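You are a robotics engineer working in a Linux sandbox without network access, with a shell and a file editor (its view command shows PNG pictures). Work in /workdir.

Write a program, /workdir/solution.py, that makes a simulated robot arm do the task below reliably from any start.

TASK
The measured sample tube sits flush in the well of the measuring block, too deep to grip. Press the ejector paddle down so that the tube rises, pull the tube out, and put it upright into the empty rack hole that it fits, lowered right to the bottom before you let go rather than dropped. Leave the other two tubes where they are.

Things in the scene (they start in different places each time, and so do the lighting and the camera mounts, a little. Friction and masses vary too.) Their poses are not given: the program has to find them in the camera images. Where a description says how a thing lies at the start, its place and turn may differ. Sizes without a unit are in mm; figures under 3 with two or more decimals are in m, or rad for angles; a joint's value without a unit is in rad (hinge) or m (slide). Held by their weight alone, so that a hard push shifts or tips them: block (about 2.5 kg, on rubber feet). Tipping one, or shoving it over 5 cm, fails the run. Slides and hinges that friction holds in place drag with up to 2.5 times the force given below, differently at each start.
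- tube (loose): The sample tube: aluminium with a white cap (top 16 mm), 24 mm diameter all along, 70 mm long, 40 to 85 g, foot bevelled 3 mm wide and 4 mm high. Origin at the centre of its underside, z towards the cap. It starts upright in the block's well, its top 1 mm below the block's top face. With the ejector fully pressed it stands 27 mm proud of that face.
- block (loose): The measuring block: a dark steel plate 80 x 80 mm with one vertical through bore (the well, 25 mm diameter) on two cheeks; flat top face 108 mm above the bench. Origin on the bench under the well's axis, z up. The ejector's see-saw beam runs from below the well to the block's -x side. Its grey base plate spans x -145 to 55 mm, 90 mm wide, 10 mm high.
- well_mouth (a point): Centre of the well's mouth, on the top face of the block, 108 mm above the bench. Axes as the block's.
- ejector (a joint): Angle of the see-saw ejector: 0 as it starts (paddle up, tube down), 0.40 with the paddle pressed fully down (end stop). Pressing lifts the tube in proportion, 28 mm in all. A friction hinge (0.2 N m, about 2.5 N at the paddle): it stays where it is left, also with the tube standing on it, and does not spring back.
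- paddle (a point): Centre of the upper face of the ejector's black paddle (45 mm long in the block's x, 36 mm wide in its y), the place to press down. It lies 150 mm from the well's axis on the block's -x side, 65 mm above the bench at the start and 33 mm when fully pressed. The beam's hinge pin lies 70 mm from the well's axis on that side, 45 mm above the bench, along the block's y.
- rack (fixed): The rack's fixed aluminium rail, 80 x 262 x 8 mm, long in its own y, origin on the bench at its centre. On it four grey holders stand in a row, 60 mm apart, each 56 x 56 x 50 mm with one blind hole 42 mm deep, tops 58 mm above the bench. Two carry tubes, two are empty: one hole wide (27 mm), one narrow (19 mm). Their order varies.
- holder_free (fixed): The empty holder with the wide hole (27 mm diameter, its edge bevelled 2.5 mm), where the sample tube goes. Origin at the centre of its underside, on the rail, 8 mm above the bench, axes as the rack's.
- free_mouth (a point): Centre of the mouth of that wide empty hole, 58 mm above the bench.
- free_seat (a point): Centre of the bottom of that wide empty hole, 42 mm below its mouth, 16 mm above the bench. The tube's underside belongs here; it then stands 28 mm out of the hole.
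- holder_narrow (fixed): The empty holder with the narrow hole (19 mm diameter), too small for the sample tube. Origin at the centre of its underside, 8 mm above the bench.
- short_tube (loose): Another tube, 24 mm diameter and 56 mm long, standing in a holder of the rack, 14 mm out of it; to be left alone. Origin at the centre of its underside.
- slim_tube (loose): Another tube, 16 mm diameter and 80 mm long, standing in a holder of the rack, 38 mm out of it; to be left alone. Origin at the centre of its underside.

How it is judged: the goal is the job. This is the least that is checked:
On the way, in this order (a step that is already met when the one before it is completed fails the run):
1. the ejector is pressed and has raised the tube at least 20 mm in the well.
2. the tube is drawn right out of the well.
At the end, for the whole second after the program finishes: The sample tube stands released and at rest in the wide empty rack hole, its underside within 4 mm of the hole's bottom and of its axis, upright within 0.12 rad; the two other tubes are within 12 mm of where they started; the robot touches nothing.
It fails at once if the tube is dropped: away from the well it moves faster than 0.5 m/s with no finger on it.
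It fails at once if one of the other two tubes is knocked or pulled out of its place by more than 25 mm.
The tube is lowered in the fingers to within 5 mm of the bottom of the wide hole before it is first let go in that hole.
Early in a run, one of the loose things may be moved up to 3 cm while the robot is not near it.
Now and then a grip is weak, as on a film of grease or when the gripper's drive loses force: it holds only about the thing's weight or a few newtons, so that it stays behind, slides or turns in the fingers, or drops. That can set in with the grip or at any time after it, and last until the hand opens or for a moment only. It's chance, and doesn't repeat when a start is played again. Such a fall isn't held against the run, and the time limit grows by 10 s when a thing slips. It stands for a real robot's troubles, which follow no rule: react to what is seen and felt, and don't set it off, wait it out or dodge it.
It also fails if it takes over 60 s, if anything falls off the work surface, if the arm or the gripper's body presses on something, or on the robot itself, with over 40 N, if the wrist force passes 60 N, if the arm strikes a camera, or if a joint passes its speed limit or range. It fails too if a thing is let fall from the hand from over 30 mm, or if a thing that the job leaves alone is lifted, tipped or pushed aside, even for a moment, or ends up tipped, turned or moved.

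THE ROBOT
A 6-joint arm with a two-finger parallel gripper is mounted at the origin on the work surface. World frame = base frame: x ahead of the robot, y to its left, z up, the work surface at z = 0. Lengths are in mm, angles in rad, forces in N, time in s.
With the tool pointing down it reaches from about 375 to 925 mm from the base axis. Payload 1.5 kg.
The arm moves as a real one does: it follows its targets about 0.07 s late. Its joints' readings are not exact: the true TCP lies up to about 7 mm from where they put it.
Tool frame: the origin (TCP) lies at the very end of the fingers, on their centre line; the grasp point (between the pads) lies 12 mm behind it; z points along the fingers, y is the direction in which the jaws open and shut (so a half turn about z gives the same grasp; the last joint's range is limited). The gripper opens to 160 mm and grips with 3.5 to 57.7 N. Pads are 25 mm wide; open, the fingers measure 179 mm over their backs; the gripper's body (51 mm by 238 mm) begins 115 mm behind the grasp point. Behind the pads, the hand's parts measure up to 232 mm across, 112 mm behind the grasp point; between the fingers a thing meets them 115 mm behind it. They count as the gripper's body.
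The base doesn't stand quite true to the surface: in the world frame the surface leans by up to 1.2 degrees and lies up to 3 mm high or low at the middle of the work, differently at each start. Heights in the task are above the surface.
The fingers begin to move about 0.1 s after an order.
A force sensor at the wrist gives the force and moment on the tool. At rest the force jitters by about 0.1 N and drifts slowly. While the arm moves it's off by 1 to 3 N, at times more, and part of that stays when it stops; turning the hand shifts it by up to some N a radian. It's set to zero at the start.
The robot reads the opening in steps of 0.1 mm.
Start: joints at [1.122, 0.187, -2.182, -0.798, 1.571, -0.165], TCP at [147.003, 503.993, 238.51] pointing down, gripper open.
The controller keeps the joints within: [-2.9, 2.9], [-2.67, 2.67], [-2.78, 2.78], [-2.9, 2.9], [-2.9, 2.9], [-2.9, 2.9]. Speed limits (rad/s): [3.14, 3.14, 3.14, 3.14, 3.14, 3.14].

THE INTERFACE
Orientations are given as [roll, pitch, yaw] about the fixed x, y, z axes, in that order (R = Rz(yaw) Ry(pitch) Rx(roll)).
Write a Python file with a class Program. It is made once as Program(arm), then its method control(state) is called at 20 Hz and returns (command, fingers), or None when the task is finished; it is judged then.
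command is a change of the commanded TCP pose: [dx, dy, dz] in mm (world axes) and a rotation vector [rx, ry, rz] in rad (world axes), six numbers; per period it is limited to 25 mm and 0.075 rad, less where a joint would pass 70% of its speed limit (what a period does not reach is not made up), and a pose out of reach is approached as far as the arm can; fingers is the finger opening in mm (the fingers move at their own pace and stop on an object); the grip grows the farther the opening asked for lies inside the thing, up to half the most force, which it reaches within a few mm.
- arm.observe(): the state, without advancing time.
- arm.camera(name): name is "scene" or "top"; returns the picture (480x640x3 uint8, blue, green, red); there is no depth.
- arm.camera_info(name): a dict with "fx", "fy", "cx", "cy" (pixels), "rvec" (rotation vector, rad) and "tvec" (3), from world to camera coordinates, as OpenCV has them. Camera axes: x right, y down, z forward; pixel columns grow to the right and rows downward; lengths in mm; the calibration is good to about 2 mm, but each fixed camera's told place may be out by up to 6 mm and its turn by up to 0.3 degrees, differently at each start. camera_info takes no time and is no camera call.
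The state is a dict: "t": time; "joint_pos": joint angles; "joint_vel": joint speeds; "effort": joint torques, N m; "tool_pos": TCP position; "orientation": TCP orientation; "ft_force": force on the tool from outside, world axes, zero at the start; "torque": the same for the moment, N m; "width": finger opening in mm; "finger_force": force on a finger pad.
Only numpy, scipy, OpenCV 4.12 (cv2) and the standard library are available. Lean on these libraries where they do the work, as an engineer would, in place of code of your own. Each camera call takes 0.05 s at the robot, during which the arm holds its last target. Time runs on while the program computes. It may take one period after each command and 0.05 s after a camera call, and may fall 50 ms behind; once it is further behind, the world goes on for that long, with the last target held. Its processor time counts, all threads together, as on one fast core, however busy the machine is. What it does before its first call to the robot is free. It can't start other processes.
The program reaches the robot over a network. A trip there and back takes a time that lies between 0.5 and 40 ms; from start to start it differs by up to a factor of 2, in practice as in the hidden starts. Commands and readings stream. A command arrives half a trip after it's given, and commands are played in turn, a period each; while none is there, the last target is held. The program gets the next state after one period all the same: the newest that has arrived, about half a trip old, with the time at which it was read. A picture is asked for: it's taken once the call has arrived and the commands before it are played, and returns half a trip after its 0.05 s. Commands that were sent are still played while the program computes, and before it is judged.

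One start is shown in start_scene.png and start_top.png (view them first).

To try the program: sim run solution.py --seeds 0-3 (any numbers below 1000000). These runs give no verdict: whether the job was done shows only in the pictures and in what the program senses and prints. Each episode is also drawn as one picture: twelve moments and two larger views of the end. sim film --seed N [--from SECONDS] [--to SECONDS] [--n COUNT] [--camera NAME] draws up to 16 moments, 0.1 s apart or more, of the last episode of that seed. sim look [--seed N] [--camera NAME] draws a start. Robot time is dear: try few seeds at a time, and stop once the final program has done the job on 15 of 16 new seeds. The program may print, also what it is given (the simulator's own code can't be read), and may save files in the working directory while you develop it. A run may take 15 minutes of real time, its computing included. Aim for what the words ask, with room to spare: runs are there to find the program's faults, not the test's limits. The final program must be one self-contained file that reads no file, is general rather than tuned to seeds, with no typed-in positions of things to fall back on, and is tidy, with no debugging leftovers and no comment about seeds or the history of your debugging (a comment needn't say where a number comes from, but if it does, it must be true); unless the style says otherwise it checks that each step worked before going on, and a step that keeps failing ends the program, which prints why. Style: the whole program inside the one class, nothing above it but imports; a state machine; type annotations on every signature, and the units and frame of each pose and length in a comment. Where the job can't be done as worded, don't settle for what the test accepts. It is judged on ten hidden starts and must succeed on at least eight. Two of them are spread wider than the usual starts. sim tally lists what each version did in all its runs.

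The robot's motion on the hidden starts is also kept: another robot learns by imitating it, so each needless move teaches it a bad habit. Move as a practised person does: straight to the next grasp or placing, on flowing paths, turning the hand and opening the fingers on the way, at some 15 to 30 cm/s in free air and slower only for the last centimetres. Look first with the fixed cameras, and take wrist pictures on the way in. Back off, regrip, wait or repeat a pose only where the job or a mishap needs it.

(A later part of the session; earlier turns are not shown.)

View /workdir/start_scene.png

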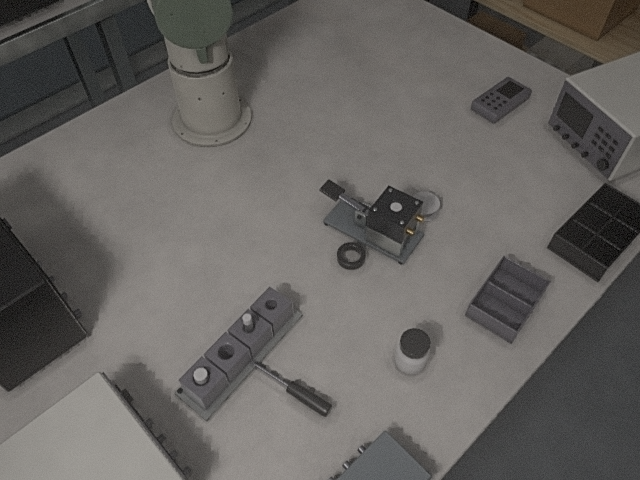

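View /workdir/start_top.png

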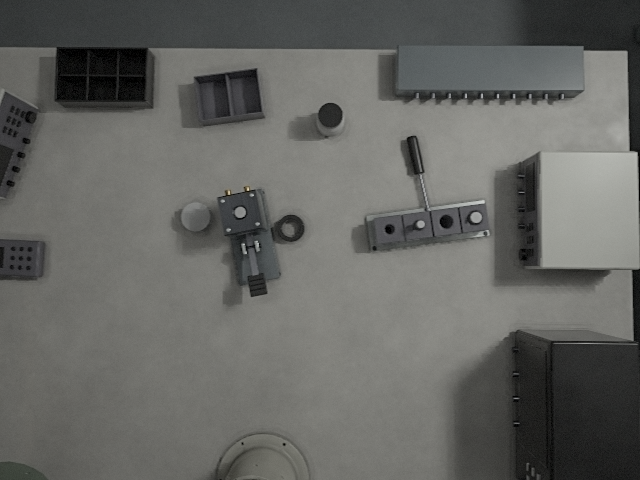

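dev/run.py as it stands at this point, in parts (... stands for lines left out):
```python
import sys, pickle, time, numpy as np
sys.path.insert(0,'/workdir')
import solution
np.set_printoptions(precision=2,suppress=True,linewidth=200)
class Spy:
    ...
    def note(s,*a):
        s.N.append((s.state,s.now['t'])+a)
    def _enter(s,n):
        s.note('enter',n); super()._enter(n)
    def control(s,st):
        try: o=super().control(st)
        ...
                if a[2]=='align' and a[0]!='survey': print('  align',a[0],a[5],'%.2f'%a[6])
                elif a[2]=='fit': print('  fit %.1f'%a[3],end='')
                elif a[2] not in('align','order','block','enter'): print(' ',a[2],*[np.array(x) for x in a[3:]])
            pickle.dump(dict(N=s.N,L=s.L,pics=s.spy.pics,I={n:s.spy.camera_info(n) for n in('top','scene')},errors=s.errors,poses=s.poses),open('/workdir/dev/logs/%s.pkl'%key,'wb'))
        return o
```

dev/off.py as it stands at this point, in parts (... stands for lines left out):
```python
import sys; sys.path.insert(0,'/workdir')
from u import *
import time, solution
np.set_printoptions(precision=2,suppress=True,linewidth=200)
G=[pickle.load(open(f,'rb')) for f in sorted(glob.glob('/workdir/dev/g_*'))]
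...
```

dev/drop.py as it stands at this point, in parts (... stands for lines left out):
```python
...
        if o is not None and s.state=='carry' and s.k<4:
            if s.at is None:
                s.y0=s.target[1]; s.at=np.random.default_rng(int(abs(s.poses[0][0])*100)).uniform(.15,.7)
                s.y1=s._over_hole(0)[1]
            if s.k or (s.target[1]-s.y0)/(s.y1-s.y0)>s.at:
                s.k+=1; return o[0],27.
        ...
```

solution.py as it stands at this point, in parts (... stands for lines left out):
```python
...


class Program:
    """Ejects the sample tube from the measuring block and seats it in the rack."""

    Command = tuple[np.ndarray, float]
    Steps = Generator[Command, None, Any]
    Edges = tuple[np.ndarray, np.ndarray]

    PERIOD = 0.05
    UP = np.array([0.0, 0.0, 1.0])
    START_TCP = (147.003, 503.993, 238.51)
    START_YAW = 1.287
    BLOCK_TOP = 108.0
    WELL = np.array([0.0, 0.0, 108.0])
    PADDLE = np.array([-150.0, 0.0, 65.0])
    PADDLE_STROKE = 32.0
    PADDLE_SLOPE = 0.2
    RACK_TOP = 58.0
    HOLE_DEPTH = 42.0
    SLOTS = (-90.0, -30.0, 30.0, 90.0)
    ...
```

```bash
cd /workdir; cat > dev/work.py <<'E'
from collections import Counter, deque
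from itertools import permutations, product
from typing import Any, Callable, Generator, Optional

import cv2
import numpy as np
from scipy.optimize import least_squares
from scipy.spatial.transform import Rotation


class Program:
    """Ejects the sample tube from the measuring block and seats it in the rack.

    State machine; each state is a generator that yields commands and returns the next state:
        survey > reach > press > grasp > carry > insert > release > done
    After a mishap: locate (is the tube back in the well?), search, pick.

    Cameras, bench and joint readings are each off by some mm. All sightings of the things and of
    the fingers, and the height felt at the paddle, therefore go into one least-squares estimate.

    Units are mm, rad, N and s unless a comment says otherwise. Frames:
        world    the robot's base frame, as estimated
        reading  world axes, but TCP positions as the robot reports and takes them
        block, rack, tool  as in the task; a thing's "pose" is (x, y, yaw) on the bench, world
        pixel    column and row of a picture
    An "attitude" is the rotation from the tool frame to the world frame.
    """

    Command = tuple[np.ndarray, float]     # (move in mm and turn in rad, world axes), opening in mm
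    Steps = Generator[Command, None, Any]
    Edges = tuple[np.ndarray, np.ndarray]  # segments (n, 2, 3), inside: 1 bright, -1 dark, 0 either

    PERIOD = 0.05                              # s
    UP = np.array([0.0, 0.0, 1.0])
    MAX_TRIES = 6                              # entries into any one state

    START_TCP = np.array([147.003, 503.993, 238.51])  # mm, reading; clear of both cameras' views
    START_YAW = 1.287                          # rad, world
    SPEED, ACCEL = 280.0, 700.0                # mm/s and mm/s^2 in free air
    TURN_RATE = 0.7                            # rad/s, mean over a move
    OPEN, SQUEEZE = 48.0, 16.0                 # mm, finger openings around and on the tube
    PAD, FINGER = 12.5, 9.5                    # mm, half width (tool x) and thickness (tool y)
    SENSOR = 245.0                             # mm, force sensor behind the TCP
    # mm: shoulder height, sideways offset, upper arm, forearm, wrist link, wrist to TCP
    LINKS = (339.7, 86.3, 420.5, 334.0, 206.2, 275.3)
    JOINT_RANGE = np.array([2.9, 2.67, 2.78, 2.9, 2.9, 2.9])  # rad, either way

    WELL = np.array([0.0, 0.0, 108.0])         # mm, block frame
    PADDLE = np.array([-150.0, 0.0, 65.0])     # mm, block frame, before pressing
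    STROKE, PADDLE_SLOPE = 32.0, 0.2           # mm of paddle travel; its slope at either end
    RACK_TOP, HOLE_DEPTH = 58.0, 42.0          # mm
    SLOTS = np.array([-90.0, -30.0, 30.0, 90.0])  # mm, y of the holders, rack frame
    # Wide hole, narrow hole, short tube, slim tube: radius and height in mm, bright or dark
    SLOT_DISCS = ((13.7, 57.0, -1), (9.7, 57.0, -1), (12.0, 72.0, 1), (8.0, 96.0, 1))
    RADIUS, LENGTH, CAP = 12.0, 70.0, 16.0     # mm, the sample tube
    PROUD = 27.0                               # mm, the ejected tube above the block
    GRIP_DEPTH = 20.0                          # mm, fingertips below the top of an upright tube

    WINDOW = np.array([250.0, -600.0, 950.0, 600.0])  # mm, world: x0, y0, x1, y1 searched
    MIDDLE = np.array([550.0, 0.0, 0.0])       # mm, world: origin of the errors that grow with distance
    # Expected size of the errors: per camera place (mm) and turn (rad); bench height (mm) and
    # slopes; TCP offset that turns with the base (mm); its change with x and y (mm per mm)
    PRIOR = np.array(2 * ([3.0] * 3 + [0.0026] * 3) + [2.0, 0.01, 0.01] + [3.5] * 3 + [0.004] * 6)

    def __init__(self, arm: Any) -> None:
        self.arm = arm
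        screws = (self._circle(self.WELL + (x, y, 1), 4, 1) for x, y in product((-30, 30), repeat=2))
        self.plate_edges = self._join(self._rectangle(self.WELL, 80, 80, 0),
                                      self._circle(self.WELL - self.UP, self.RADIUS, 1), *screws)
        self.paddle_edges = self._rectangle(self.PADDLE, 45, 36, -1, -self.PADDLE_SLOPE)
        self.cameras = {name: self._camera_model(name, first) for name, first in (("top", 0), ("scene", 6))}
        self.now = arm.observe()

        self.target = self.START_TCP.copy()             # commanded TCP, reading
        self.attitude = self._downward(self.START_YAW)  # commanded attitude
        self.fingers = float(self.now["width"])         # commanded opening
        self.rest_force, self.rest_torque = np.zeros(3), np.zeros(3)  # N and N m, world axes

        self.errors = np.zeros(len(self.PRIOR))
        self.poses: list[np.ndarray] = []               # one per time that a thing was located
        self.block = self.rack = 0                      # indices into the poses
        self.sightings: list[tuple] = []                # camera, pose index (None: TCP), point, pixel
        self.touches: list[tuple] = []                  # TCP reading, its height above the bench
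        self.first_views: dict[str, dict] = {}
        self.order = np.arange(4)                       # slot of each of SLOT_DISCS
        self.mouth = np.zeros(3)                        # the wide hole's mouth, rack frame
        self.proud = self.PROUD                         # the tube's top above the block
        self.fallen = (np.zeros(3), self.UP)            # a lost tube's top and axis, world
        self.foot = np.zeros(3)                         # the held tube's underside, tool frame
        self.upright = self.place_attitude = self.attitude  # fingers down; over the hole
        self.misses = 0                                 # landings beside the hole with this grip

        self.states = {"survey": self._survey, "reach": self._reach, "press": self._press,
                       "grasp": self._grasp, "carry": self._carry, "insert": self._insert,
                       "release": self._release, "locate": self._locate, "search": self._search,
                       "pick": self._pick}
        self.tries: Counter = Counter()
        self._enter("survey")

    def control(self, state: dict) -> Optional[Command]:
        self.now = state
        while self.state != "done":
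            try:
                return next(self.steps)
            except StopIteration as end:
                self._enter(end.value)
        return None

    def _enter(self, state: str) -> None:
        self.tries[state] += 1
        if self.tries[state] > self.MAX_TRIES:
            state = self._report(f"giving up, the step '{state}' keeps failing", "done")
        self.state = state
        if state != "done":
            self.steps = self.states[state]()

    def _report(self, trouble: str, next_state: str) -> str:
        print(f"{self.now['t']:.1f} s: {trouble}")
        return next_state

    # --- States

    def _survey(self) -> Steps:
        """Finds the block and the rack with the arm out of the way."""
        yield from self._stand_clear()
        views = self.first_views = {name: self._look(name, 2) for name in self.cameras}
        if not (self._sight_block(views, views["top"]) and self._sight_rack(views)):
            return self._report("the block or the rack is not recognised", "survey")
        self._estimate()
        self.upright = self._visible_attitude(self._point(self.rack, self.mouth))
        return "reach"

    def _reach(self) -> Steps:
        """Brings the shut fingers over the paddle and checks there on them and on the block."""
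        self.fingers = 0.0
        above = self._reading(self._point(self.block, self.PADDLE)) + 55 * self.UP
        yield from self._follow([above + 55 * self.UP, above], self.upright)
        view = self._look("scene")
        if not self.touches and not self._block_in_place(view):
            if not self._sight_block({"scene": view, "top": self._look("top")}, view, self.poses[self.block]):
                return self._report("the block is no longer where it was", "survey")
        self._sight_hand(view)
        self._estimate()
        return "press"

    def _press(self) -> Steps:
        """Presses the paddle until its end stop is felt."""
        along = self._turn(self.poses[self.block][2])[:, 0]
        # The sloping paddle meets a corner of the fingertips, this much higher than their middle
        corner = self.PADDLE_SLOPE * np.abs(self.attitude.inv().apply(along)) @ (self.PAD, self.FINGER, 0)
        top = self._reading(self._point(self.block, self.PADDLE)) + corner * self.UP
        yield from self._follow([top + 25 * self.UP, top + 8 * self.UP], speed=150, end_speed=50)
        lowest = top[2] - self.STROKE  # z of the end stop, reading
        contact, drag = top[2] + 12, []
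        while True:
            height, push = self.now["tool_pos"][2], self.now["ft_force"][2]
            if not drag and self.now["finger_force"] < 0.5:
                contact = height
            elif len(drag) < 8:
                drag.append(push)
            stopped = push > (np.median(drag) + 5 if len(drag) > 2 else 16)
            if stopped or height < lowest - 12:
                break
            expected = max(contact - self.STROKE, lowest - 2) if drag else lowest + 4
            speed = 14 if self.target[2] < expected + 3 else 50
            yield self._send(-speed * self.PERIOD * self.UP)
        stop = self.now["tool_pos"].copy()
        self.note("press", top[2], contact, stop[2], push, drag)
        yield self._send((stop[2] + 1 - self.target[2]) * self.UP)
        if not stopped or abs(stop[2] - lowest) > 9:
            return self._report("the paddle did not come to its end stop", "reach")
        self.touches.append((stop, self.PADDLE[2] - self.STROKE + corner))
        self.proud = self.PROUD
        self._estimate()
        return "grasp"

    def _grasp(self) -> Steps:
        """Takes the raised tube by its cap."""
        top = self._point(self.block, self.WELL + self.proud * self.UP)
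        grip = self._reading(top) - min(self.GRIP_DEPTH, self.proud - 5) * self.UP
        over = grip + 58 * self.UP
        corners = [over, grip]
        if self.target[2] < grip[2]:
            corners.insert(0, np.r_[0.7 * self.target[:2] + 0.3 * over[:2], over[2]])
        self.fingers = self.OPEN
        blocked = yield from self._follow(corners, self.upright, slow=(25, 90), rounding=(28, 80),
                                          until=lambda: self.target[2] < over[2] - 10 < self.target[2] + 50
                                          and self._bumped())
        if blocked or not (yield from self._close()):
            return self._report("the tube is not in the fingers", "locate")
        self._hold(top, self.UP, self.upright)
        self.note("grip", self.now["tool_pos"] - grip, self.foot)
        return "carry"

    def _carry(self) -> Steps:
        """Draws the tube straight up and takes it over the wide hole."""
        corners = self._carry_corners(self.target, self._over_hole(28, self.place_attitude, self.foot))
        if (yield from self._follow(corners, self.place_attitude, until=self._empty)):
            return self._report("the tube slipped out of the fingers", "locate")
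        self._sight_hand(self._look("scene"))
        self._estimate()
        return "insert"

    def _insert(self) -> Steps:
        """Lowers the tube, yielding sideways to the hole, until it is felt to stand on the bottom."""
        # After a miss, feel for the hole: first in the plane in which the tube can swing in the pads
        jaws = self.attitude.apply((0, 1, 0))
        ahead, aside = ((0, 0), (8, 0), (-8, 0), (0, 8), (0, -8), (15, 0))[self.misses]
        mouth = self._over_hole(0, self.attitude, self.foot) + ahead * np.cross(jaws, self.UP) + aside * jaws
        self.note("aim", mouth - self.target)
        yield from self._follow([mouth + 16 * self.UP, mouth + 5 * self.UP], speed=70, end_speed=25,
                                until=lambda: self._empty() or self._bumped())
        self._tare()
        depths: deque = deque(maxlen=14)  # of the tube's underside below the mouth
        while not self._empty():
            depth, push = mouth[2] - self.now["tool_pos"][2], self._force()[2]
            depths.append(depth)
            lead = self.now["tool_pos"][2] - self.target[2]
            stuck = push > 3.5 and len(depths) == depths.maxlen and depth - depths[0] < 0.8
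            inside = depth > 14
            # A tube that has slid down in the fingers reaches the bottom early
            if (push > 5 and depth > self.HOLE_DEPTH - 6) or (stuck and inside) or depth > self.HOLE_DEPTH + 14:
                self.note("seat", depth, self.now["tool_pos"] - mouth)
                yield self._send(lead * self.UP)
                return "release"
            if stuck:
                self.misses += 1
                yield from self._follow([self.target + 18 * self.UP])
                return self._report("the tube landed beside the hole", "insert")
            if push > (16 if inside else 8):
                down = 0.3 - lead
            elif push > 3.5:
                down = 0.3
            else:
                down = (40 if 6 < depth + lead < self.HOLE_DEPTH - 5 else 22) * self.PERIOD
            yield self._send(self._give_way() - down * self.UP)
        return self._report("the tube slipped out of the fingers", "locate")

    def _release(self) -> Steps:
        """Lets go, lifts the hand and checks that the tube stands in the hole."""
        yield from self._open()
        yield from self._follow([self.target + 80 * self.UP])
        if self._seated(self._look("scene")):
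            return "done"
        return self._report("the tube is not seen in the hole", "search")

    def _locate(self) -> Steps:
        """After a slip, looks first where the tube is likely to have stayed."""
        yield from self._open()
        clear = self._reading(self._point(self.block, self.WELL))[2] + 85
        yield from self._follow([np.r_[self.target[:2], max(self.target[2], clear)]])
        return self._resume(self._look("scene")) or "search"

    def _search(self) -> Steps:
        """Looks for the tube all over the bench."""
        yield from self._stand_clear()
        views = {name: self._look(name, 3) for name in self.cameras}
        state = self._resume(views["scene"])
        if state is not None:
            return state
        found = self._find_tube(views)
        if found is None:
            return self._report("the tube is not found", "search")
        self.fallen = found
        return "pick"

    def _pick(self) -> Steps:
        """Picks up a fallen tube with the hand aslant, so that it can be turned upright."""
        top, axis = self.fallen
        plan = self._plan_pick(top, axis)
        if plan is None:
            return self._report("giving up, the tube lies where the hand cannot take it", "done")
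        grip, attitude, self.fingers, place_attitude = plan
        blocked = yield from self._follow(self._pick_corners(grip), attitude, until=self._bumped)
        self._tare()
        while not blocked and self.target[2] > grip[2] and self._force()[2] < 4:
            yield self._send(-min(22 * self.PERIOD, self.target[2] - grip[2] + 0.01) * self.UP)
        if not blocked and self._force()[2] >= 4:
            yield self._send((self.now["tool_pos"][2] + 1 - self.target[2]) * self.UP)
        self.note("pick", self.target - grip)
        if self.target[2] > grip[2] + 9 or not (yield from self._close()):
            return self._report("the fallen tube is not in the fingers", "locate")
        self._hold(top, axis, place_attitude)
        return "carry"

    def _resume(self, view: dict) -> Optional[str]:
        """The state to go on with if the tube is seen in the hole or in the well."""
        if self._seated(view):
            return "done"
        proud = self._cap_height(view, self._point(self.block, self.WELL), np.arange(-1.0, 31.0))
        if proud is None:
            return None
        self.proud = min(proud, self.PROUD)
        return "grasp" if proud > 22 else "reach"

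    # --- Gripping and feeling

    def _tare(self) -> None:
        self.rest_force, self.rest_torque = self.now["ft_force"].copy(), self.now["torque"].copy()

    def _force(self) -> np.ndarray:
        """Force near the fingertips, world axes; sideways from the moment, which is less noisy."""
        push = self.now["ft_force"][2] - self.rest_force[2]
        torque = self.now["torque"] - self.rest_torque
        x, y, z = (self.attitude.apply((0, 0, self.SENSOR)) - 25 * self.UP) / 1000  # lever, m
        return np.array([(torque[1] + x * push) / z, (y * push - torque[0]) / z, push])

    def _give_way(self) -> np.ndarray:
        """One period's horizontal move that yields to the force felt, world axes."""
        force = self._force() * (1, 1, 0)
        size = np.linalg.norm(force)
        return force / max(size, 1e-6) * np.clip(0.06 * (size - 0.6), 0, 1)

    def _bumped(self) -> bool:
        return np.linalg.norm(self.now["ft_force"]) > 12

    def _empty(self) -> bool:
        return self.now["width"] < 2 * self.RADIUS - 4

    def _open(self) -> Steps:
        self.fingers = self.OPEN - 8
        for _ in range(12):
            if self.now["width"] > 2 * self.RADIUS + 6:
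                return
            yield self._send()

    def _close(self) -> Steps:
        """Closes on the tube, letting it centre the hand; returns whether it is firmly held."""
        self.fingers = self.SQUEEZE
        yield self._send()
        yield self._send()
        self._tare()
        gripped = False
        for _ in range(16):
            gripped = abs(self.now["width"] - 2 * self.RADIUS) < 3 and self.now["finger_force"] > 15
            if self._empty() or (gripped and np.linalg.norm(self._force()[:2]) < 3):
                break
            yield self._send(self._give_way())
        return gripped

    def _hold(self, top: np.ndarray, axis: np.ndarray, place_attitude: Rotation) -> None:
        """Notes where the tube (top and axis, world) sits in the hand; the pads centre it in tool y."""
        offset = self._reading(top - self.LENGTH * axis) - self.now["tool_pos"]
        self.foot = self.attitude.inv().apply(offset) * (1, 0, 1)
        self.place_attitude, self.misses = place_attitude, 0

    def _over_hole(self, height: float, attitude: Rotation, foot: np.ndarray) -> np.ndarray:
        """TCP reading that puts the tube's underside (tool frame) this high over the wide hole."""
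        return self._reading(self._point(self.rack, self.mouth + height * self.UP) - attitude.apply(foot))

    # --- Motion; all positions are TCP readings

    @staticmethod
    def _downward(yaw: float) -> Rotation:
        return Rotation.from_euler("xyz", (np.pi, 0, yaw))

    def _visible_attitude(self, place: np.ndarray) -> Rotation:
        """Fingers down, turned to show them to the scene camera as far as the last joint allows."""
        sight = place - self.cameras["scene"]["centre"]
        base = np.arctan2(place[1], place[0]) - np.arcsin(self.LINKS[1] / np.hypot(*place[:2]))
        return self._downward(min(np.arctan2(sight[1], sight[0]) % (2 * np.pi) - 0.3, base + 2.7))

    def _send(self, move: np.ndarray = np.zeros(3), turn: np.ndarray = np.zeros(3)) -> Command:
        self.target = self.target + move
        self.attitude = Rotation.from_rotvec(turn) * self.attitude
        return np.r_[move, turn], self.fingers

    def _stand_clear(self) -> Steps:
        if np.linalg.norm(self.target - self.START_TCP) > 1:
            corners = [np.r_[self.target[:2], self.START_TCP[2]], self._via(self.target), self.START_TCP]
            yield from self._follow(corners, self._downward(self.START_YAW), rounding=(200, 60))

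    def _via(self, place: np.ndarray) -> np.ndarray:
        """A point between the start and a place that keeps the way well away from the robot's base."""
        middle = (self.START_TCP + place)[:2] / 2
        return np.r_[middle * max(1, 480 / np.linalg.norm(middle)), self.START_TCP[2]]

    def _carry_corners(self, grip: np.ndarray, hover: np.ndarray) -> list[np.ndarray]:
        return [np.r_[grip[:2], max(grip[2] + 88, 200)], hover + 42 * self.UP, hover]

    def _pick_corners(self, grip: np.ndarray) -> list[np.ndarray]:
        return [self._via(grip), np.r_[grip[:2], max(grip[2] + 70, 200)], grip + 16 * self.UP]

    @staticmethod
    def _route(start: np.ndarray, corners: list[np.ndarray],
               rounding: tuple[float, ...] = (32, 32)) -> tuple[np.ndarray, np.ndarray]:
        """Distances along, and evenly spaced points of, a path with rounded corners.

        The rounding is the length cut off each corner, counted from the path's end.
        """
        points, t = [start], np.linspace(0, 1, 30)[:, None]
        for corner, after, cut in zip(corners[:-1], corners[1:], rounding[:len(corners) - 1][::-1]):
            back, ahead = (leg * min(cut / (np.linalg.norm(leg) + 1e-6), 0.8)
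                           for leg in (points[-1] - corner, after - corner))
            points += list(corner + (1 - t) ** 2 * back + t ** 2 * ahead)
        path = np.array(points + [corners[-1]])
        run = np.r_[0, np.cumsum(np.linalg.norm(np.diff(path, axis=0), axis=1) + 1e-6)]
        even = np.linspace(0, run[-1], max(int(run[-1] / 2), 8))
        return even, np.column_stack([np.interp(even, run, axis) for axis in path.T])

    @staticmethod
    def _turned_share(run: np.ndarray) -> np.ndarray:
        """How much of a move's turn is done at each distance along it."""
        share = np.clip(run / (0.92 * run[-1]), 0, 1)
        return share ** 2 * (3 - 2 * share)

    def _follow(self, corners: list[np.ndarray], attitude: Optional[Rotation] = None,
                rounding: tuple[float, ...] = (32, 32), speed: float = SPEED, end_speed: float = 0.0,
                slow: tuple[float, float] = (0.0, SPEED),
                until: Optional[Callable[[], bool]] = None) -> Steps:
        """Moves through the corners, turning on the way; returns whether `until` broke it off.

        `slow` is a last stretch (mm) and the speed allowed on it (mm/s).
        """
        run, points = self._route(self.target, corners, rounding)
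        turn = np.zeros(3) if attitude is None else (attitude * self.attitude.inv()).as_rotvec()
        if run[-1] < 0.5:
            return False
        bend = np.linalg.norm(np.gradient(np.gradient(points, run, axis=0), run, axis=0), axis=1)
        speed = min(speed, self.TURN_RATE * run[-1] / max(np.linalg.norm(turn), 1e-6))
        limit = np.minimum(speed, np.sqrt(self.ACCEL / np.maximum(bend, 1e-9)))
        limit = np.where(run > run[-1] - slow[0], np.minimum(limit, slow[1]), limit)
        limit[[0, -1]] = 0.0, end_speed
        gain = 2 * self.ACCEL * run
        pace = np.sqrt(np.maximum(np.minimum(np.minimum.accumulate(limit ** 2 - gain) + gain,
                                             np.minimum.accumulate((limit ** 2 + gain)[::-1])[::-1] - gain), 1))
        times = np.r_[0, np.cumsum(2 * np.diff(run) / (pace[1:] + pace[:-1]))]
        ticks = np.interp(np.linspace(0, times[-1], int(np.ceil(times[-1] / self.PERIOD)) + 1), times, run)
        if end_speed == 0:
            ticks = np.r_[0, np.cumsum(np.convolve(np.diff(ticks), np.ones(4) / 4))]  # limits the jerk
        moves = np.diff(np.column_stack([np.interp(ticks, run, axis) for axis in points.T]), axis=0)
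        for move, part in zip(moves, np.diff(self._turned_share(ticks))):
            if until is not None and until():
                if self._bumped():
                    back = self.now["tool_pos"] - self.target
                    yield self._send(back * min(1, 24 / (np.linalg.norm(back) + 1e-6)))
                else:
                    for share in (0.75, 0.5, 0.25):
                        yield self._send(share * move)
                return True
            yield self._send(move, part * turn)
        return False

    # --- Planning the pick of a fallen tube

    def _arm_pose(self, tcp: np.ndarray, attitudes: Rotation) -> tuple[np.ndarray, np.ndarray]:
        """Joint angles (n, 6), NaN out of reach, and two points on the wrist (n, 2, 3), world."""
        shoulder, offset, upper, fore, link, tool = self.LINKS
        x_axis, z_axis = attitudes.apply((1, 0, 0)), attitudes.apply((0, 0, 1))
        wrist = tcp - tool * z_axis
        with np.errstate(invalid="ignore"):
            radius = np.sqrt(wrist[:, 0] ** 2 + wrist[:, 1] ** 2 - offset ** 2)
            base = np.arctan2(wrist[:, 1], wrist[:, 0]) - np.arctan2(offset, radius)
            out = np.c_[np.cos(base), np.sin(base), 0 * base]
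            pitch = np.arctan2(-z_axis[:, 2], np.sum(z_axis * out, axis=1))
            sway = np.arcsin(np.sum(z_axis * np.cross(self.UP, out), axis=1))
            r, z = radius - link * np.sin(pitch), wrist[:, 2] - shoulder - link * np.cos(pitch)
            elbow = np.arccos((r ** 2 + z ** 2 - upper ** 2 - fore ** 2) / (2 * upper * fore))
        lift = np.arctan2(r, z) - np.arctan2(fore * np.sin(elbow), upper + fore * np.cos(elbow))
        along = np.sin(pitch)[:, None] * out + np.cos(pitch)[:, None] * self.UP
        roll = np.arctan2(-np.sum(x_axis * np.cross(along, z_axis), axis=1), np.sum(x_axis * along, axis=1))
        joints = np.c_[base, lift, -elbow, pitch - lift - elbow, sway + np.pi / 2, roll]
        return joints, np.stack([wrist, wrist - link * along], axis=1)

    def _clearance(self, points: np.ndarray) -> float:
        """Least distance of world points from the bench, block and rack; negative inside."""
        boxes = [(self.block, (5, 0, 54), (48, 40, 54)), (self.block, (-45, 0, 5), (100, 45, 5)),
                 (self.block, (-105, 0, 30), (68, 20, 30)), (self.rack, (0, 0, 29), (28, 118, 29))]
        boxes += [(self.rack, (0, self.SLOTS[slot], height / 2), (radius, radius, height / 2))
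                  for slot, (radius, height, _) in zip(self.order[2:], self.SLOT_DISCS[2:])]
        points = points.reshape(-1, 3)
        least = points[:, 2].min() - self.errors[12] + 8
        for thing, centre, half in boxes:
            local = (points - self._point(thing, np.array(centre))) @ self._turn(self.poses[thing][2])
            least = min(least, (np.abs(local) - half).max(axis=1).min())
        return least

    def _way_cost(self, start: np.ndarray, first: Rotation, corners: list[np.ndarray], last: Rotation,
                  opening: float) -> float:
        """Joint travel (rad) plus a charge for tight places; infinite if the arm cannot go that way."""
        run, points = self._route(start, corners)
        some = np.linspace(0, len(run) - 1, 20).astype(int)
        turn = (last * first.inv()).as_rotvec()
        attitudes = Rotation.from_rotvec(self._turned_share(run)[some, None] * turn) * first
        joints, wrist = self._arm_pose(points[some], attitudes)
        steps = np.abs(np.diff(joints, axis=0))
        if not (np.all(np.abs(joints) < self.JOINT_RANGE - 0.1) and steps.max() < 1
                and np.abs(joints[:, 4] - np.pi / 2).max() < 1.1):
            return np.inf
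        outer = opening / 2 + self.FINGER
        fingers = np.array(list(product((-self.PAD, self.PAD), (-outer, outer), range(0, -127, -14))))  # tool
        body = np.array(list(product((-26, 0, 26), range(-119, 120, 17), (-124, -165, -205))))          # tool
        fingers, body = (points[some, None] + part @ attitudes.inv().as_matrix() for part in (fingers, body))
        if self._clearance(body) < 10 or self._clearance(wrist) < 110:
            return np.inf
        return steps.sum(axis=0).max() + max(4 - self._clearance(fingers), 0)

    def _plan_pick(self, top: np.ndarray, axis: np.ndarray) -> Optional[tuple[np.ndarray, Rotation, float, Rotation]]:
        """For a tube's top and axis (world): grip reading, attitude, opening, attitude at the rack."""
        standing = axis[2] > 0.95
        jaws = np.cross(self.UP, self.upright.apply((1, 0, 0)) if standing else axis)
        jaws = jaws - (jaws @ axis) * axis
        jaws /= np.linalg.norm(jaws)
        above = np.cross(axis, jaws)  # across the tube, upwards
        erect = Rotation.align_vectors([self.UP], [axis])[0]
        picks = []
        # The slant is the angle between the fingers and the tube
        for slant, flip, opening in product((0.0,) if standing else (0.6, 0.8, 1.0, 1.2), (1, -1), (self.OPEN, 34.0)):
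            z_axis = -np.cos(slant) * axis - np.sin(slant) * above
            attitude = Rotation.from_matrix(np.c_[np.cross(flip * jaws, z_axis), flip * jaws, z_axis])
            below_top = self.GRIP_DEPTH if standing else 23 - self.PAD * np.sin(slant)
            off_axis = 0.0 if standing else self.PAD * np.cos(slant) - 9
            grip = self._reading(top - below_top * axis + off_axis * above)
            cost = self._way_cost(self.target, self.attitude, self._pick_corners(grip) + [], attitude, opening)
            cost += self._way_cost(grip, attitude, [grip + 16 * self.UP], attitude, opening)
            picks.append((cost + 3 * abs(slant - 0.8) + (opening < self.OPEN), grip, attitude, opening))
        for cost, grip, attitude, opening in sorted(picks, key=lambda pick: pick[0]):
            if np.isinf(cost):
                break
            foot = attitude.inv().apply(self._reading(top - self.LENGTH * axis) - grip)
            places = [Rotation.from_rotvec(yaw * self.UP) * erect * attitude for yaw in np.arange(-3, 3.1, 0.25)]
            costs = []
            for place in places:
                hover, seat = (self._over_hole(height, place, foot) for height in (28, -self.HOLE_DEPTH))
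                costs.append(self._way_cost(grip, attitude, self._carry_corners(grip, hover), place, self.OPEN - 8)
                             + self._way_cost(hover, place, [seat], place, self.OPEN - 8))
            self.note("plan", cost, opening, attitude.apply((0, 0, 1)), min(costs), places[np.argmin(costs)].apply((0, 0, 1)))
            if np.isfinite(min(costs)):
                return grip, attitude, opening, places[int(np.argmin(costs))]
        return None

    # --- Estimation; `errors` is laid out as PRIOR

    def _camera_model(self, name: str, first: int) -> dict:
        info = self.arm.camera_info(name)
        turn = Rotation.from_rotvec(np.ravel(info["rvec"])).as_matrix()
        lens = np.array([[info["fx"], 0, info["cx"]], [0, info["fy"], info["cy"]], [0, 0, 1]])
        return {"matrix": lens @ turn, "centre": -turn.T @ np.ravel(info["tvec"]), "errors": slice(first, first + 6)}

    def _project(self, name: str, points: np.ndarray, errors: Optional[np.ndarray] = None) -> np.ndarray:
        """World points to pixels."""
        camera = self.cameras[name]
        x, y, z, a, b, c = (self.errors if errors is None else errors)[camera["errors"]]
        matrix = camera["matrix"] @ np.array([[1, -c, b], [c, 1, -a], [-b, a, 1]])
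        rays = (points - camera["centre"] - (x, y, z)) @ matrix.T
        return rays[..., :2] / rays[..., 2:]

    @staticmethod
    def _turn(yaw: float) -> np.ndarray:
        c, s = np.cos(yaw), np.sin(yaw)
        return np.array([[c, -s, 0], [s, c, 0], [0, 0, 1]])

    def _place(self, pose: np.ndarray, local: np.ndarray, errors: Optional[np.ndarray] = None) -> np.ndarray:
        """Points in the frame of a thing on the leaning bench to world points."""
        level, slope_x, slope_y = (self.errors if errors is None else errors)[12:15]
        lean = np.array([[1, 0, -slope_x], [0, 1, -slope_y], [slope_x, slope_y, 1]])
        points = local @ self._turn(pose[2]).T + (pose[0], pose[1], 0)
        return (points - self.MIDDLE) @ lean.T + self.MIDDLE + level * self.UP

    def _point(self, thing: int, local: np.ndarray) -> np.ndarray:
        return self._place(self.poses[thing], local)

    def _hand_error(self, reading: np.ndarray, errors: np.ndarray) -> np.ndarray:
        """True TCP minus its reading, world axes."""
        return (self._turn(np.arctan2(reading[1], reading[0])) @ errors[15:18]
                + errors[18:].reshape(3, 2) @ (reading - self.MIDDLE)[:2])

    def _reading(self, point: np.ndarray) -> np.ndarray:
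        """The reading that puts the TCP at a world point."""
        return point - self._hand_error(point, self.errors)

    def _estimate(self) -> None:
        """Fits the errors and the things' poses to all that was seen and felt."""
        count = len(self.PRIOR)

        def misfit(values: np.ndarray) -> np.ndarray:
            errors, poses = values[:count], values[count:].reshape(-1, 3)
            parts = [errors / self.PRIOR]
            for name, thing, point, pixel in self.sightings:
                world = (point + self._hand_error(point, errors) if thing is None
                         else self._place(poses[thing], point, errors))
                parts.append((self._project(name, world, errors) - pixel) / 0.45)
            for reading, height in self.touches:
                tip = reading + self._hand_error(reading, errors)
                parts.append([tip[2] - height - errors[12] - errors[13:15] @ (tip - self.MIDDLE)[:2]])
            return np.concatenate(parts)

        scale = np.r_[self.PRIOR, np.tile((3, 3, 0.02), len(self.poses))]
        fit = least_squares(misfit, np.r_[self.errors, np.ravel(self.poses)], x_scale=scale,
                            method="lm", ftol=1e-2, xtol=1e-2)
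        self.errors, self.poses = fit.x[:count], list(fit.x[count:].reshape(-1, 3))
        self.note("fit", fit.cost, fit.nfev, fit.fun[count:])

    # --- Vision: outlines of the known shapes are matched to the pictures' edges

    def _look(self, name: str, count: int = 1) -> dict:
        """A view: the mean of some pictures, its gradient, and the TCP reading meanwhile."""
        before = self.arm.observe()["tool_pos"]
        grey = np.mean([cv2.cvtColor(self.arm.camera(name), cv2.COLOR_BGR2GRAY) for _ in range(count)],
                       axis=0, dtype=np.float32)
        self.now = self.arm.observe()
        smooth = cv2.GaussianBlur(grey, (0, 0), 0.7)
        slope = cv2.merge([cv2.Scharr(smooth, -1, dx, 1 - dx, scale=1 / 32) for dx in (1, 0)])
        return {"name": name, "grey": grey, "slope": slope, "reading": (before + self.now["tool_pos"]) / 2}

    @staticmethod
    def _outline(corners: np.ndarray, sign: int, step: float) -> Edges:
        """Cuts a line through the corners, anticlockwise as the camera sees it, into short segments."""
        pieces = []
        for a, b in zip(corners[:-1], corners[1:]):
            line = np.linspace(a, b, max(round(np.linalg.norm(b - a) / step), 1) + 1)
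            pieces.append(np.stack([line[:-1], line[1:]], axis=1))
        segments = np.concatenate(pieces)
        return segments, np.full(len(segments), sign)

    def _rectangle(self, centre: np.ndarray, length: float, width: float, sign: int, slope: float = 0.0) -> Edges:
        corners = np.array([(1, 1), (-1, 1), (-1, -1), (1, -1), (1, 1)]) * (length / 2, width / 2)
        return self._outline(centre + np.c_[corners, slope * corners[:, 0]], sign, 5)

    def _circle(self, centre: np.ndarray, radius: float, sign: int) -> Edges:
        angle = np.linspace(0, 2 * np.pi, int(2 * radius) + 1)
        return self._outline(centre + radius * np.c_[np.cos(angle), np.sin(angle), 0 * angle], sign, 5)

    @staticmethod
    def _join(*parts: Edges) -> Edges:
        return np.concatenate([part[0] for part in parts]), np.concatenate([part[1] for part in parts])

    def _pixels(self, view: dict, pose: np.ndarray, local: np.ndarray) -> np.ndarray:
        return self._project(view["name"], self._place(pose, local))

    @staticmethod
    def _match(view: dict, segments: np.ndarray, signs: np.ndarray,
               shifts: np.ndarray = np.zeros((1, 1, 2))) -> np.ndarray:
        """Edge evidence, at most 1, for each of several outlines or of several shifts, in pixels."""
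        along = segments[..., 1, :] - segments[..., 0, :]
        along = np.float32(along / (np.linalg.norm(along, axis=-1, keepdims=True) + 1e-9))
        slope = cv2.remap(view["slope"], np.float32(segments.mean(axis=-2) + shifts), None, cv2.INTER_LINEAR)
        inward = slope[..., 0] * along[..., 1] - slope[..., 1] * along[..., 0]
        sideways = slope[..., 0] * along[..., 0] + slope[..., 1] * along[..., 1]
        edge = np.where(signs == 0, np.abs(inward), signs * inward) - 0.5 * np.abs(sideways)
        return (edge / (np.abs(edge) + 10)).mean(axis=-1)

    def _align(self, view: dict, segments: np.ndarray, signs: np.ndarray, reach: int) -> tuple[np.ndarray, float]:
        """The shift within reach (pixels) at which an outline fits best, and the evidence there."""
        best = np.zeros(2)
        for step, span in ((1.0, reach), (0.2, 4)):
            grid = best + step * np.mgrid[-span:span + 1, -span:span + 1].reshape(2, -1).T
            scores = self._match(view, segments, signs, grid[:, None])
            best = grid[scores.argmax()]
        self.note("align", view, segments + best, best, scores.max())
        return best, float(scores.max())

    def _plan_view(self, name: str, picture: np.ndarray, height: float, window: np.ndarray) -> np.ndarray:
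        """A window of the plane at a height above the bench, 2 mm a cell; columns x, rows y."""
        size = window[2:] - window[:2]
        cells = np.array([(0, 0), (1, 0), (1, 1), (0, 1)]) * size
        pixels = self._project(name, self._place(np.r_[window[:2], 0], np.c_[cells, np.full(4, height)]))
        warp = cv2.getPerspectiveTransform(np.float32(pixels), np.float32(cells / 2))
        return cv2.warpPerspective(picture, warp, (int(size[0] / 2), int(size[1] / 2)))

    def _disc_map(self, view: dict, radius: float, height: float, window: np.ndarray, ring: bool = False) -> np.ndarray:
        """Correlation of a plan view with a bright disc, or with a dark ring."""
        plan = self._plan_view(view["name"], view["grey"], height, window)
        outside = 2 * np.hypot(*np.mgrid[-9:10, -9:10]) - radius
        shape = np.minimum(np.abs(outside) / 2.5, 1) if ring else np.clip(0.5 - outside / 3, 0, 1)
        shape = (shape - shape.mean()) / shape.std() / shape.size
        variance = cv2.blur(plan ** 2, shape.shape) - cv2.blur(plan, shape.shape) ** 2
        return cv2.filter2D(plan, -1, shape) / np.sqrt(np.maximum(variance, 0) + 16)

    @staticmethod
    def _peaks(score: np.ndarray, window: np.ndarray, count: int) -> np.ndarray:
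        """World x and y of the highest peaks of a plan view."""
        rows, columns = np.nonzero(score >= cv2.dilate(score, np.ones((11, 11))))
        best = np.argsort(-score[rows, columns])[:count]
        return window[:2] + 2.0 * np.c_[columns[best], rows[best]]

    def _sight(self, views: dict, pose: np.ndarray, parts: list[tuple[np.ndarray, Edges]]) -> bool:
        """Measures each part (centre and outline, thing's frame) in each view, and adds the pose."""
        found = []
        whole, whole_signs = self._join(*(edges for _, edges in parts))
        for name, view in views.items():
            shift, _ = self._align(view, self._pixels(view, pose, whole), whole_signs, 16)
            for point, (segments, signs) in parts:
                extra, score = self._align(view, self._pixels(view, pose, segments) + shift, signs, 2)
                if score > 0.3:
                    found.append((name, len(self.poses), point, self._pixels(view, pose, point) + shift + extra))
        if len({tuple(point) for _, _, point, _ in found}) < 2:
            return False
        self.sightings += found
        self.poses.append(pose)
        return True

    def _sight_block(self, views: dict, view: dict, near: Optional[np.ndarray] = None) -> bool:
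        """Finds the block in one view, anywhere or near an earlier pose, and measures it in all."""
        if near is None:
            window, count, yaws = self.WINDOW, 3, np.arange(-np.pi, np.pi, 0.03)
        else:
            window, count, yaws = np.r_[near[:2] - 70, near[:2] + 70], 1, near[2] + np.arange(-0.5, 0.5, 0.02)
        # Under glare the plate is as bright as the cap, and only the gap around the cap shows
        places = np.vstack([self._peaks(self._disc_map(view, radius, self.WELL[2], window, ring), window, count)
                            for radius, ring in ((self.RADIUS, False), (self.RADIUS + 1.5, True))])
        segments, signs = self._join(self.plate_edges, self.paddle_edges)
        turned = np.array([segments @ self._turn(yaw).T for yaw in yaws])
        scores = np.array([self._match(view, self._pixels(view, np.r_[place, 0], turned), signs) for place in places])
        i, j = np.unravel_index(scores.argmax(), scores.shape)
        self.note("block", places[i], yaws[j], np.sort(scores.max(axis=1))[::-1])
        if near is not None: self.note("moved", np.r_[places[i], yaws[j]] - near, scores.max())
        parts = [(self.WELL, self.plate_edges), (self.PADDLE, self.paddle_edges)]
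        if scores[i, j] < 0.27 or not self._sight(views, np.r_[places[i], yaws[j]], parts):
            return False
        self.block = len(self.poses) - 1
        return True

    def _sight_rack(self, views: dict) -> bool:
        """Finds the row of two holes and two caps, in whichever order, and measures it."""
        maps = [sign * self._disc_map(views["top"], radius, height, self.WINDOW)
                for radius, height, sign in self.SLOT_DISCS]
        short_tubes, yaws = self._peaks(maps[2], self.WINDOW, 8), np.arange(-np.pi / 2, np.pi / 2, 0.01)
        maps = [cv2.dilate(score, np.ones((3, 3))) for score in maps]
        row = np.c_[-np.sin(yaws), np.cos(yaws)]
        best, pose = 0.6, None
        for order in map(np.array, permutations(range(4))):
            slots = self.SLOTS[order]
            centres = short_tubes[:, None] - slots[2] * row
            scores = np.mean([cv2.remap(score, np.float32((centres + slot * row - self.WINDOW[:2]) / 2),
                                        None, cv2.INTER_LINEAR) for score, slot in zip(maps, slots)], axis=0)
            i, j = np.unravel_index(scores.argmax(), scores.shape)
            if scores[i, j] > best:
                best, pose, self.order = scores[i, j], np.r_[centres[i, j], yaws[j]], order
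        holders = []
        for slot, (radius, height, sign) in zip(self.SLOTS[self.order], self.SLOT_DISCS):
            centre = np.array([0, slot, self.RACK_TOP])
            holders.append((centre, self._join(self._rectangle(centre, 56, 56, 0),
                                               self._circle(np.array([0, slot, height]), radius, sign))))
        if pose is None or not self._sight(views, pose, holders):
            return False
        self.rack, self.mouth = len(self.poses) - 1, holders[0][0]
        return True

    def _block_in_place(self, view: dict) -> bool:
        segments, signs = self.plate_edges
        shift, score = self._align(view, self._pixels(view, self.poses[self.block], segments), signs, 3)
        return score > 0.3 and np.linalg.norm(shift) < 1.0

    def _sight_hand(self, view: dict) -> None:
        """Measures where the fingers really are, by the outline of their last 55 mm."""
        reading, gap = view["reading"], self.now["width"] / 2
        attitude = Rotation.from_euler("xyz", self.now["orientation"])
        tip = reading + self._hand_error(reading, self.errors)
        back = gap + self.FINGER
        parts = []
        for span in [(-back, back)] if gap < 2 else [(-back, -gap), (gap, back)]:
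            box = np.array([(x, y, z) for z in (0, -55) for x in (-self.PAD, self.PAD) for y in span])  # tool
            pixels = self._project(view["name"], tip + attitude.apply(box))
            hull = cv2.convexHull(np.float32(pixels), clockwise=True, returnPoints=False).ravel()
            parts += [self._outline(pixels[[a, b]], 0, 0.5 if max(a, b) < 4 else 1.0)
                      for a, b in zip(hull, np.roll(hull, -1)) if min(a, b) < 4]
        shift, score = self._align(view, *self._join(*parts), 7)
        if score > 0.3:
            self.sightings.append((view["name"], None, reading, self._project(view["name"], tip) + shift))

    def _cap_height(self, view: dict, mouth: np.ndarray, heights: np.ndarray) -> Optional[float]:
        """At which of the heights above a hole's mouth (world) the top of the cap is seen, if any."""
        segments, signs = self._circle(mouth, self.RADIUS, 1)
        outlines = self._project(view["name"], segments + heights[:, None, None, None] * self.UP)
        scores = np.max([self._match(view, outlines, signs, np.array([side, 0])) for side in (-1, 0, 1)], axis=0)
        self.note("cap", heights[scores.argmax()], scores.max())
        return float(heights[scores.argmax()]) if scores.max() > 0.3 else None

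    def _seated(self, view: dict) -> bool:
        seated = self.LENGTH - self.HOLE_DEPTH
        height = self._cap_height(view, self._point(self.rack, self.mouth), seated + np.arange(-8.0, 16.0))
        return height is not None and height < seated + 8

    def _tube_points(self, name: str, tubes: np.ndarray, marks: np.ndarray) -> np.ndarray:
        """Pixels of marks on tubes, given as rows of centre (world), azimuth and elevation.

        A mark is (towards the cap, across the line of sight, towards the camera, towards the
        side on which the cap end makes the outline) from the tube's centre.
        """
        axis = self._tube_axis(tubes)
        sight = self.cameras[name]["centre"] - tubes[:, :3]
        across = np.cross(axis, sight)
        across /= np.linalg.norm(across, axis=1, keepdims=True)
        front = np.cross(across, axis)
        frame = np.stack([axis, across, front, -front * np.sign(np.sum(axis * sight, axis=1))[:, None]], axis=1)
        points = tubes[:, None, :3] + marks.reshape(-1, 4) @ frame
        return self._project(name, points).reshape(len(tubes), *marks.shape[:-1], 2)

    @staticmethod
    def _tube_axis(tubes: np.ndarray) -> np.ndarray:
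        azimuth, elevation = tubes[:, 3], tubes[:, 4]
        return np.c_[np.cos(azimuth) * np.cos(elevation), np.sin(azimuth) * np.cos(elevation), np.sin(elevation)]

    def _tube_evidence(self, views: list[dict], tubes: np.ndarray) -> np.ndarray:
        """How well each tube's outline is matched by edges that were not there at the start."""
        half, angle = self.LENGTH / 2, np.linspace(0, np.pi, 13)
        c, s, one = np.cos(angle), np.sin(angle), np.ones(13)
        lines = [np.array([(4 - half, side, 0, 0), (half, side, 0, 0)]) for side in (-self.RADIUS, self.RADIUS)]
        lines += [np.c_[half * one, self.RADIUS * c, 0 * s, self.RADIUS * s],
                  np.c_[-half * one, (self.RADIUS - 3) * c, 0 * s, (3 - self.RADIUS) * s],
                  np.c_[(half - self.CAP) * one, self.RADIUS * c, self.RADIUS * s, 0 * s]]
        marks, signs = self._join(*(self._outline(line, 0, 5) for line in lines))
        total = 0
        for view in views:
            segments = self._tube_points(view["name"], tubes, marks)
            total += (self._match(view, segments, signs)
                      - 0.5 * np.maximum(self._match(self.first_views[view["name"]], segments, signs), 0))
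        return total / len(views)

    def _cap_brightness(self, views: list[dict], tube: np.ndarray) -> float:
        """Grey levels by which the supposed cap is brighter than the body, glints aside."""
        angle = np.linspace(0.6, np.pi - 0.6, 9)
        marks = np.array([[(along, self.RADIUS * np.cos(a), self.RADIUS * np.sin(a), 0) for a in angle]
                          for along in (30, 27, 24, 10, 0, -10)])
        levels = [cv2.remap(view["grey"], np.float32(self._tube_points(view["name"], tube[None], marks)[0]),
                            None, cv2.INTER_LINEAR) for view in views]
        return float(np.mean([np.percentile(level[:3], 30) - np.percentile(level[3:], 30) for level in levels]))

    def _refine_tube(self, views: list[dict], tube: np.ndarray) -> tuple[float, np.ndarray]:
        """Improves a tube's pose on ever finer grids; returns its evidence and the pose."""
        steps = np.array(list(product((-1, 0, 1), repeat=5))) * (1, 1, 1, 0.04, 0.04)
        for size in (3, 2, 2, 1, 1, 0.5):
            scores = self._tube_evidence(views, tube + size * steps)
            tube = tube + size * steps[scores.argmax()]
        return float(scores.max()), tube

    def _find_tube(self, views: dict) -> Optional[tuple[np.ndarray, np.ndarray]]:
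        """Top and axis (world) of the tube, sought where the top view has changed since the start."""
        both, camera = list(views.values()), self.cameras["top"]["centre"]
        change = views["top"]["grey"] - self.first_views["top"]["grey"]
        change = np.abs(cv2.GaussianBlur(change, (0, 0), 1) - cv2.GaussianBlur(change, (0, 0), 6))
        change = cv2.GaussianBlur(self._plan_view("top", change, self.RADIUS, self.WINDOW), (0, 0), 7)
        lying = np.array(list(product(range(-18, 19, 3), range(-18, 19, 3), [0], np.arange(0, np.pi, 0.13), [0])))
        standing = np.array(list(product(range(-18, 19, 3), range(-18, 19, 3), [0], [0], [np.pi / 2 - 0.01])))
        guesses = []
        for place, grid in product(self._peaks(change, self.WINDOW, 7), (lying, standing)):
            tubes = grid + np.r_[self._place(np.r_[place, 0], self.RADIUS * self.UP), 0, 0]
            tubes = tubes[np.argsort(-self._tube_evidence([views["top"]], tubes))[:6]]
            # Along the top camera's line of sight, the scene camera tells the height
            rise = np.c_[(camera - tubes[:, :3]) / (camera[2] - tubes[:, 2:3]), np.zeros((len(tubes), 2))]
            tubes = (tubes + np.arange(0, 140, 3)[:, None, None] * rise).reshape(-1, 5)
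            scores = self._tube_evidence(both, tubes)
            guesses.append((scores.max(), tubes[scores.argmax()]))
        fits = []
        for _, tube in sorted(guesses, key=lambda guess: -guess[0])[:3]:
            for start in (tube, tube + (0, 0, 0, np.pi, 0)):
                score, fit = self._refine_tube(both, start)
                self.note("tube", score, self._cap_brightness(both, fit), fit)
                fits.append((score + 0.003 * self._cap_brightness(both, fit), fit))
        score, tube = max(fits, key=lambda fit: fit[0])
        if score < 0.2:
            return None
        axis = self._tube_axis(tube[None])[0]
        return tube[:3] + self.LENGTH / 2 * axis, axis
E
cd dev; sed -i 's/^import solution/import work as solution/; s#sys.path.insert(0,./workdir.)#sys.path.insert(0,"/workdir/dev")#' run.py; sed -i 's/import time, solution/import time, work as solution/' off.py; sed -i "s/s._over_hole(0)\[1\]/s._point(s.rack,s.mouth)[1]/" drop.py
sed -i "s/s.note('enter',n); super/s.state=getattr(s,'state','');s.note('enter',n); super/; s/errors=s.errors,poses=s.poses/errors=s.errors,poses=s.poses,order=s.order/" run.py
cat > ft.py <<'E'
from off import *
from scipy.spatial.transform import Rotation as Ro
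T=[]
for k in sys.argv[1:]:
    d=pickle.load(open(f'logs/{k}.pkl','rb'))
    arm=Arm({n:im for n,im,a,b in d['pics'][:4]},d['I'],d['L'][0][0]);D.N=[];p=D(arm);p.control(arm.st)
    p.errors=d['errors'];p.poses=d['poses'];p.rack=1;p.block=len(p.poses)-1 if len(p.poses)>2 else 0
    i=[j for j,x in enumerate(d['pics']) if x[0]=='top' and j>3 and d['pics'][j+1][0]=='top'][0]
    V={}
    for n in('top','scene'):
        ims=iter([x[1] for x in d['pics'][i:i+6] if x[0]==n]*2);arm.camera=lambda n:next(ims);V[n]=p._look(n,3)
    p.N=[];t=time.time();print(k,p._resume(V['scene']));r=p._find_tube(V);t1=time.time()
    p.target=p.START_TCP;p.attitude=p._downward(1.287)
    if r: pl=p._plan_pick(*r)
    print(r,'%.2f %.2f'%(t1-t,time.time()-t1))
    for a in p.N: print('  ',a[0],*[np.array(x).round(2) for x in a[1:]])
    if r:
      for n in V:
        pts=p._project(n,r[0]-np.array([0,4,8,12,16,35,70])[:,None]*r[1]);T.append(draw(V[n],[np.stack([pts,pts],1)],32,6))
    S=[l[0] for l in d['L'][::20]]
    print('ik',np.abs(p._arm_pose(np.array([s['tool_pos'] for s in S]),Ro.from_euler('xyz',[s['orientation'] for s in S]))[0]-[s['joint_pos'] for s in S]).max(0))
while len(T)%4:T.append(T[0]*0)
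cv2.imwrite('a.png',np.vstack([np.hstack(T[i:i+4]) for i in range(0,len(T),4)]))
E
OMP_NUM_THREADS=1 python3 ft.py 43852 26928 18969
```

View /workdir/dev/a.png

```text
43852 None
(array([545.98, 120.73,  26.6 ]), array([-0.04,  0.98,  0.18])) 1.09 0.10
   cap 43.0 -0.0
   cap 29.0 0.1
   tube 0.27 2.9 [598.26  84.44  16.15   3.12  -0.1 ]
   tube 0.24 1.76 [594.26  84.44  15.15   6.24   0.26]
   tube 0.26 -15.9 [ 570.04 -224.28   52.71   -0.38    1.6 ]
   tube 0.26 -14.99 [ 570.04 -224.28   53.21    2.96    1.56]
   tube 0.26 55.96 [547.33  86.32  20.33   1.61   0.18]
   tube 0.22 39.26 [546.83  87.82  19.83   4.71  -0.18]
   plan 22.49 48.0 [ 0.01 -0.19 -0.98] 11.85 [ 0.61  0.71 -0.36]
ik [0. 0. 0. 0. 0. 0.]
26928 None
(array([515.02, 104.2 ,   0.6 ]), array([ 0.25,  0.96, -0.14])) 1.10 0.05
   cap 43.0 -0.06
   cap 24.0 0.1
   tube 0.41 13.21 [506.41  70.62   5.49   1.32  -0.14]
   tube 0.4 0.14 [505.41  72.62   2.49   4.42   0.08]
   tube 0.41 13.06 [506.41  70.62   5.61   1.32  -0.14]
   tube 0.4 0.36 [505.41  72.62   2.61   4.42   0.08]
   tube 0.32 -17.36 [563.85 207.78  49.88   3.08  -0.18]
   tube 0.27 5.94 [561.85 205.78  54.88   6.34  -0.18]
ik [0. 0. 0. 0. 0. 0.]
18969 None
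(array([532.91, 238.27,  54.59]), array([ 0.93, -0.03,  0.37])) 1.09 0.09
   cap 34.0 -0.03
   cap 23.0 0.11
   tube 0.41 -20.25 [524.91  28.09   2.96   1.47  -0.38]
   tube 0.36 0.15 [523.91  30.59   1.96   4.57   0.38]
   tube 0.25 -5.64 [509.41  18.59   9.46   0.24   1.52]
   tube 0.25 -5.22 [509.91  18.09  10.46   3.36   1.62]
   tube 0.23 42.73 [500.42 237.29  43.6    3.11   0.1 ]
   tube 0.28 27.32 [500.42 239.29  41.6    6.25   0.38]
   plan 0.93 48.0 [-0.38  0.01 -0.92] 1.93 [-0.15 -0.7  -0.7 ]
ik [0. 0. 0. 0. 0. 0.]
```

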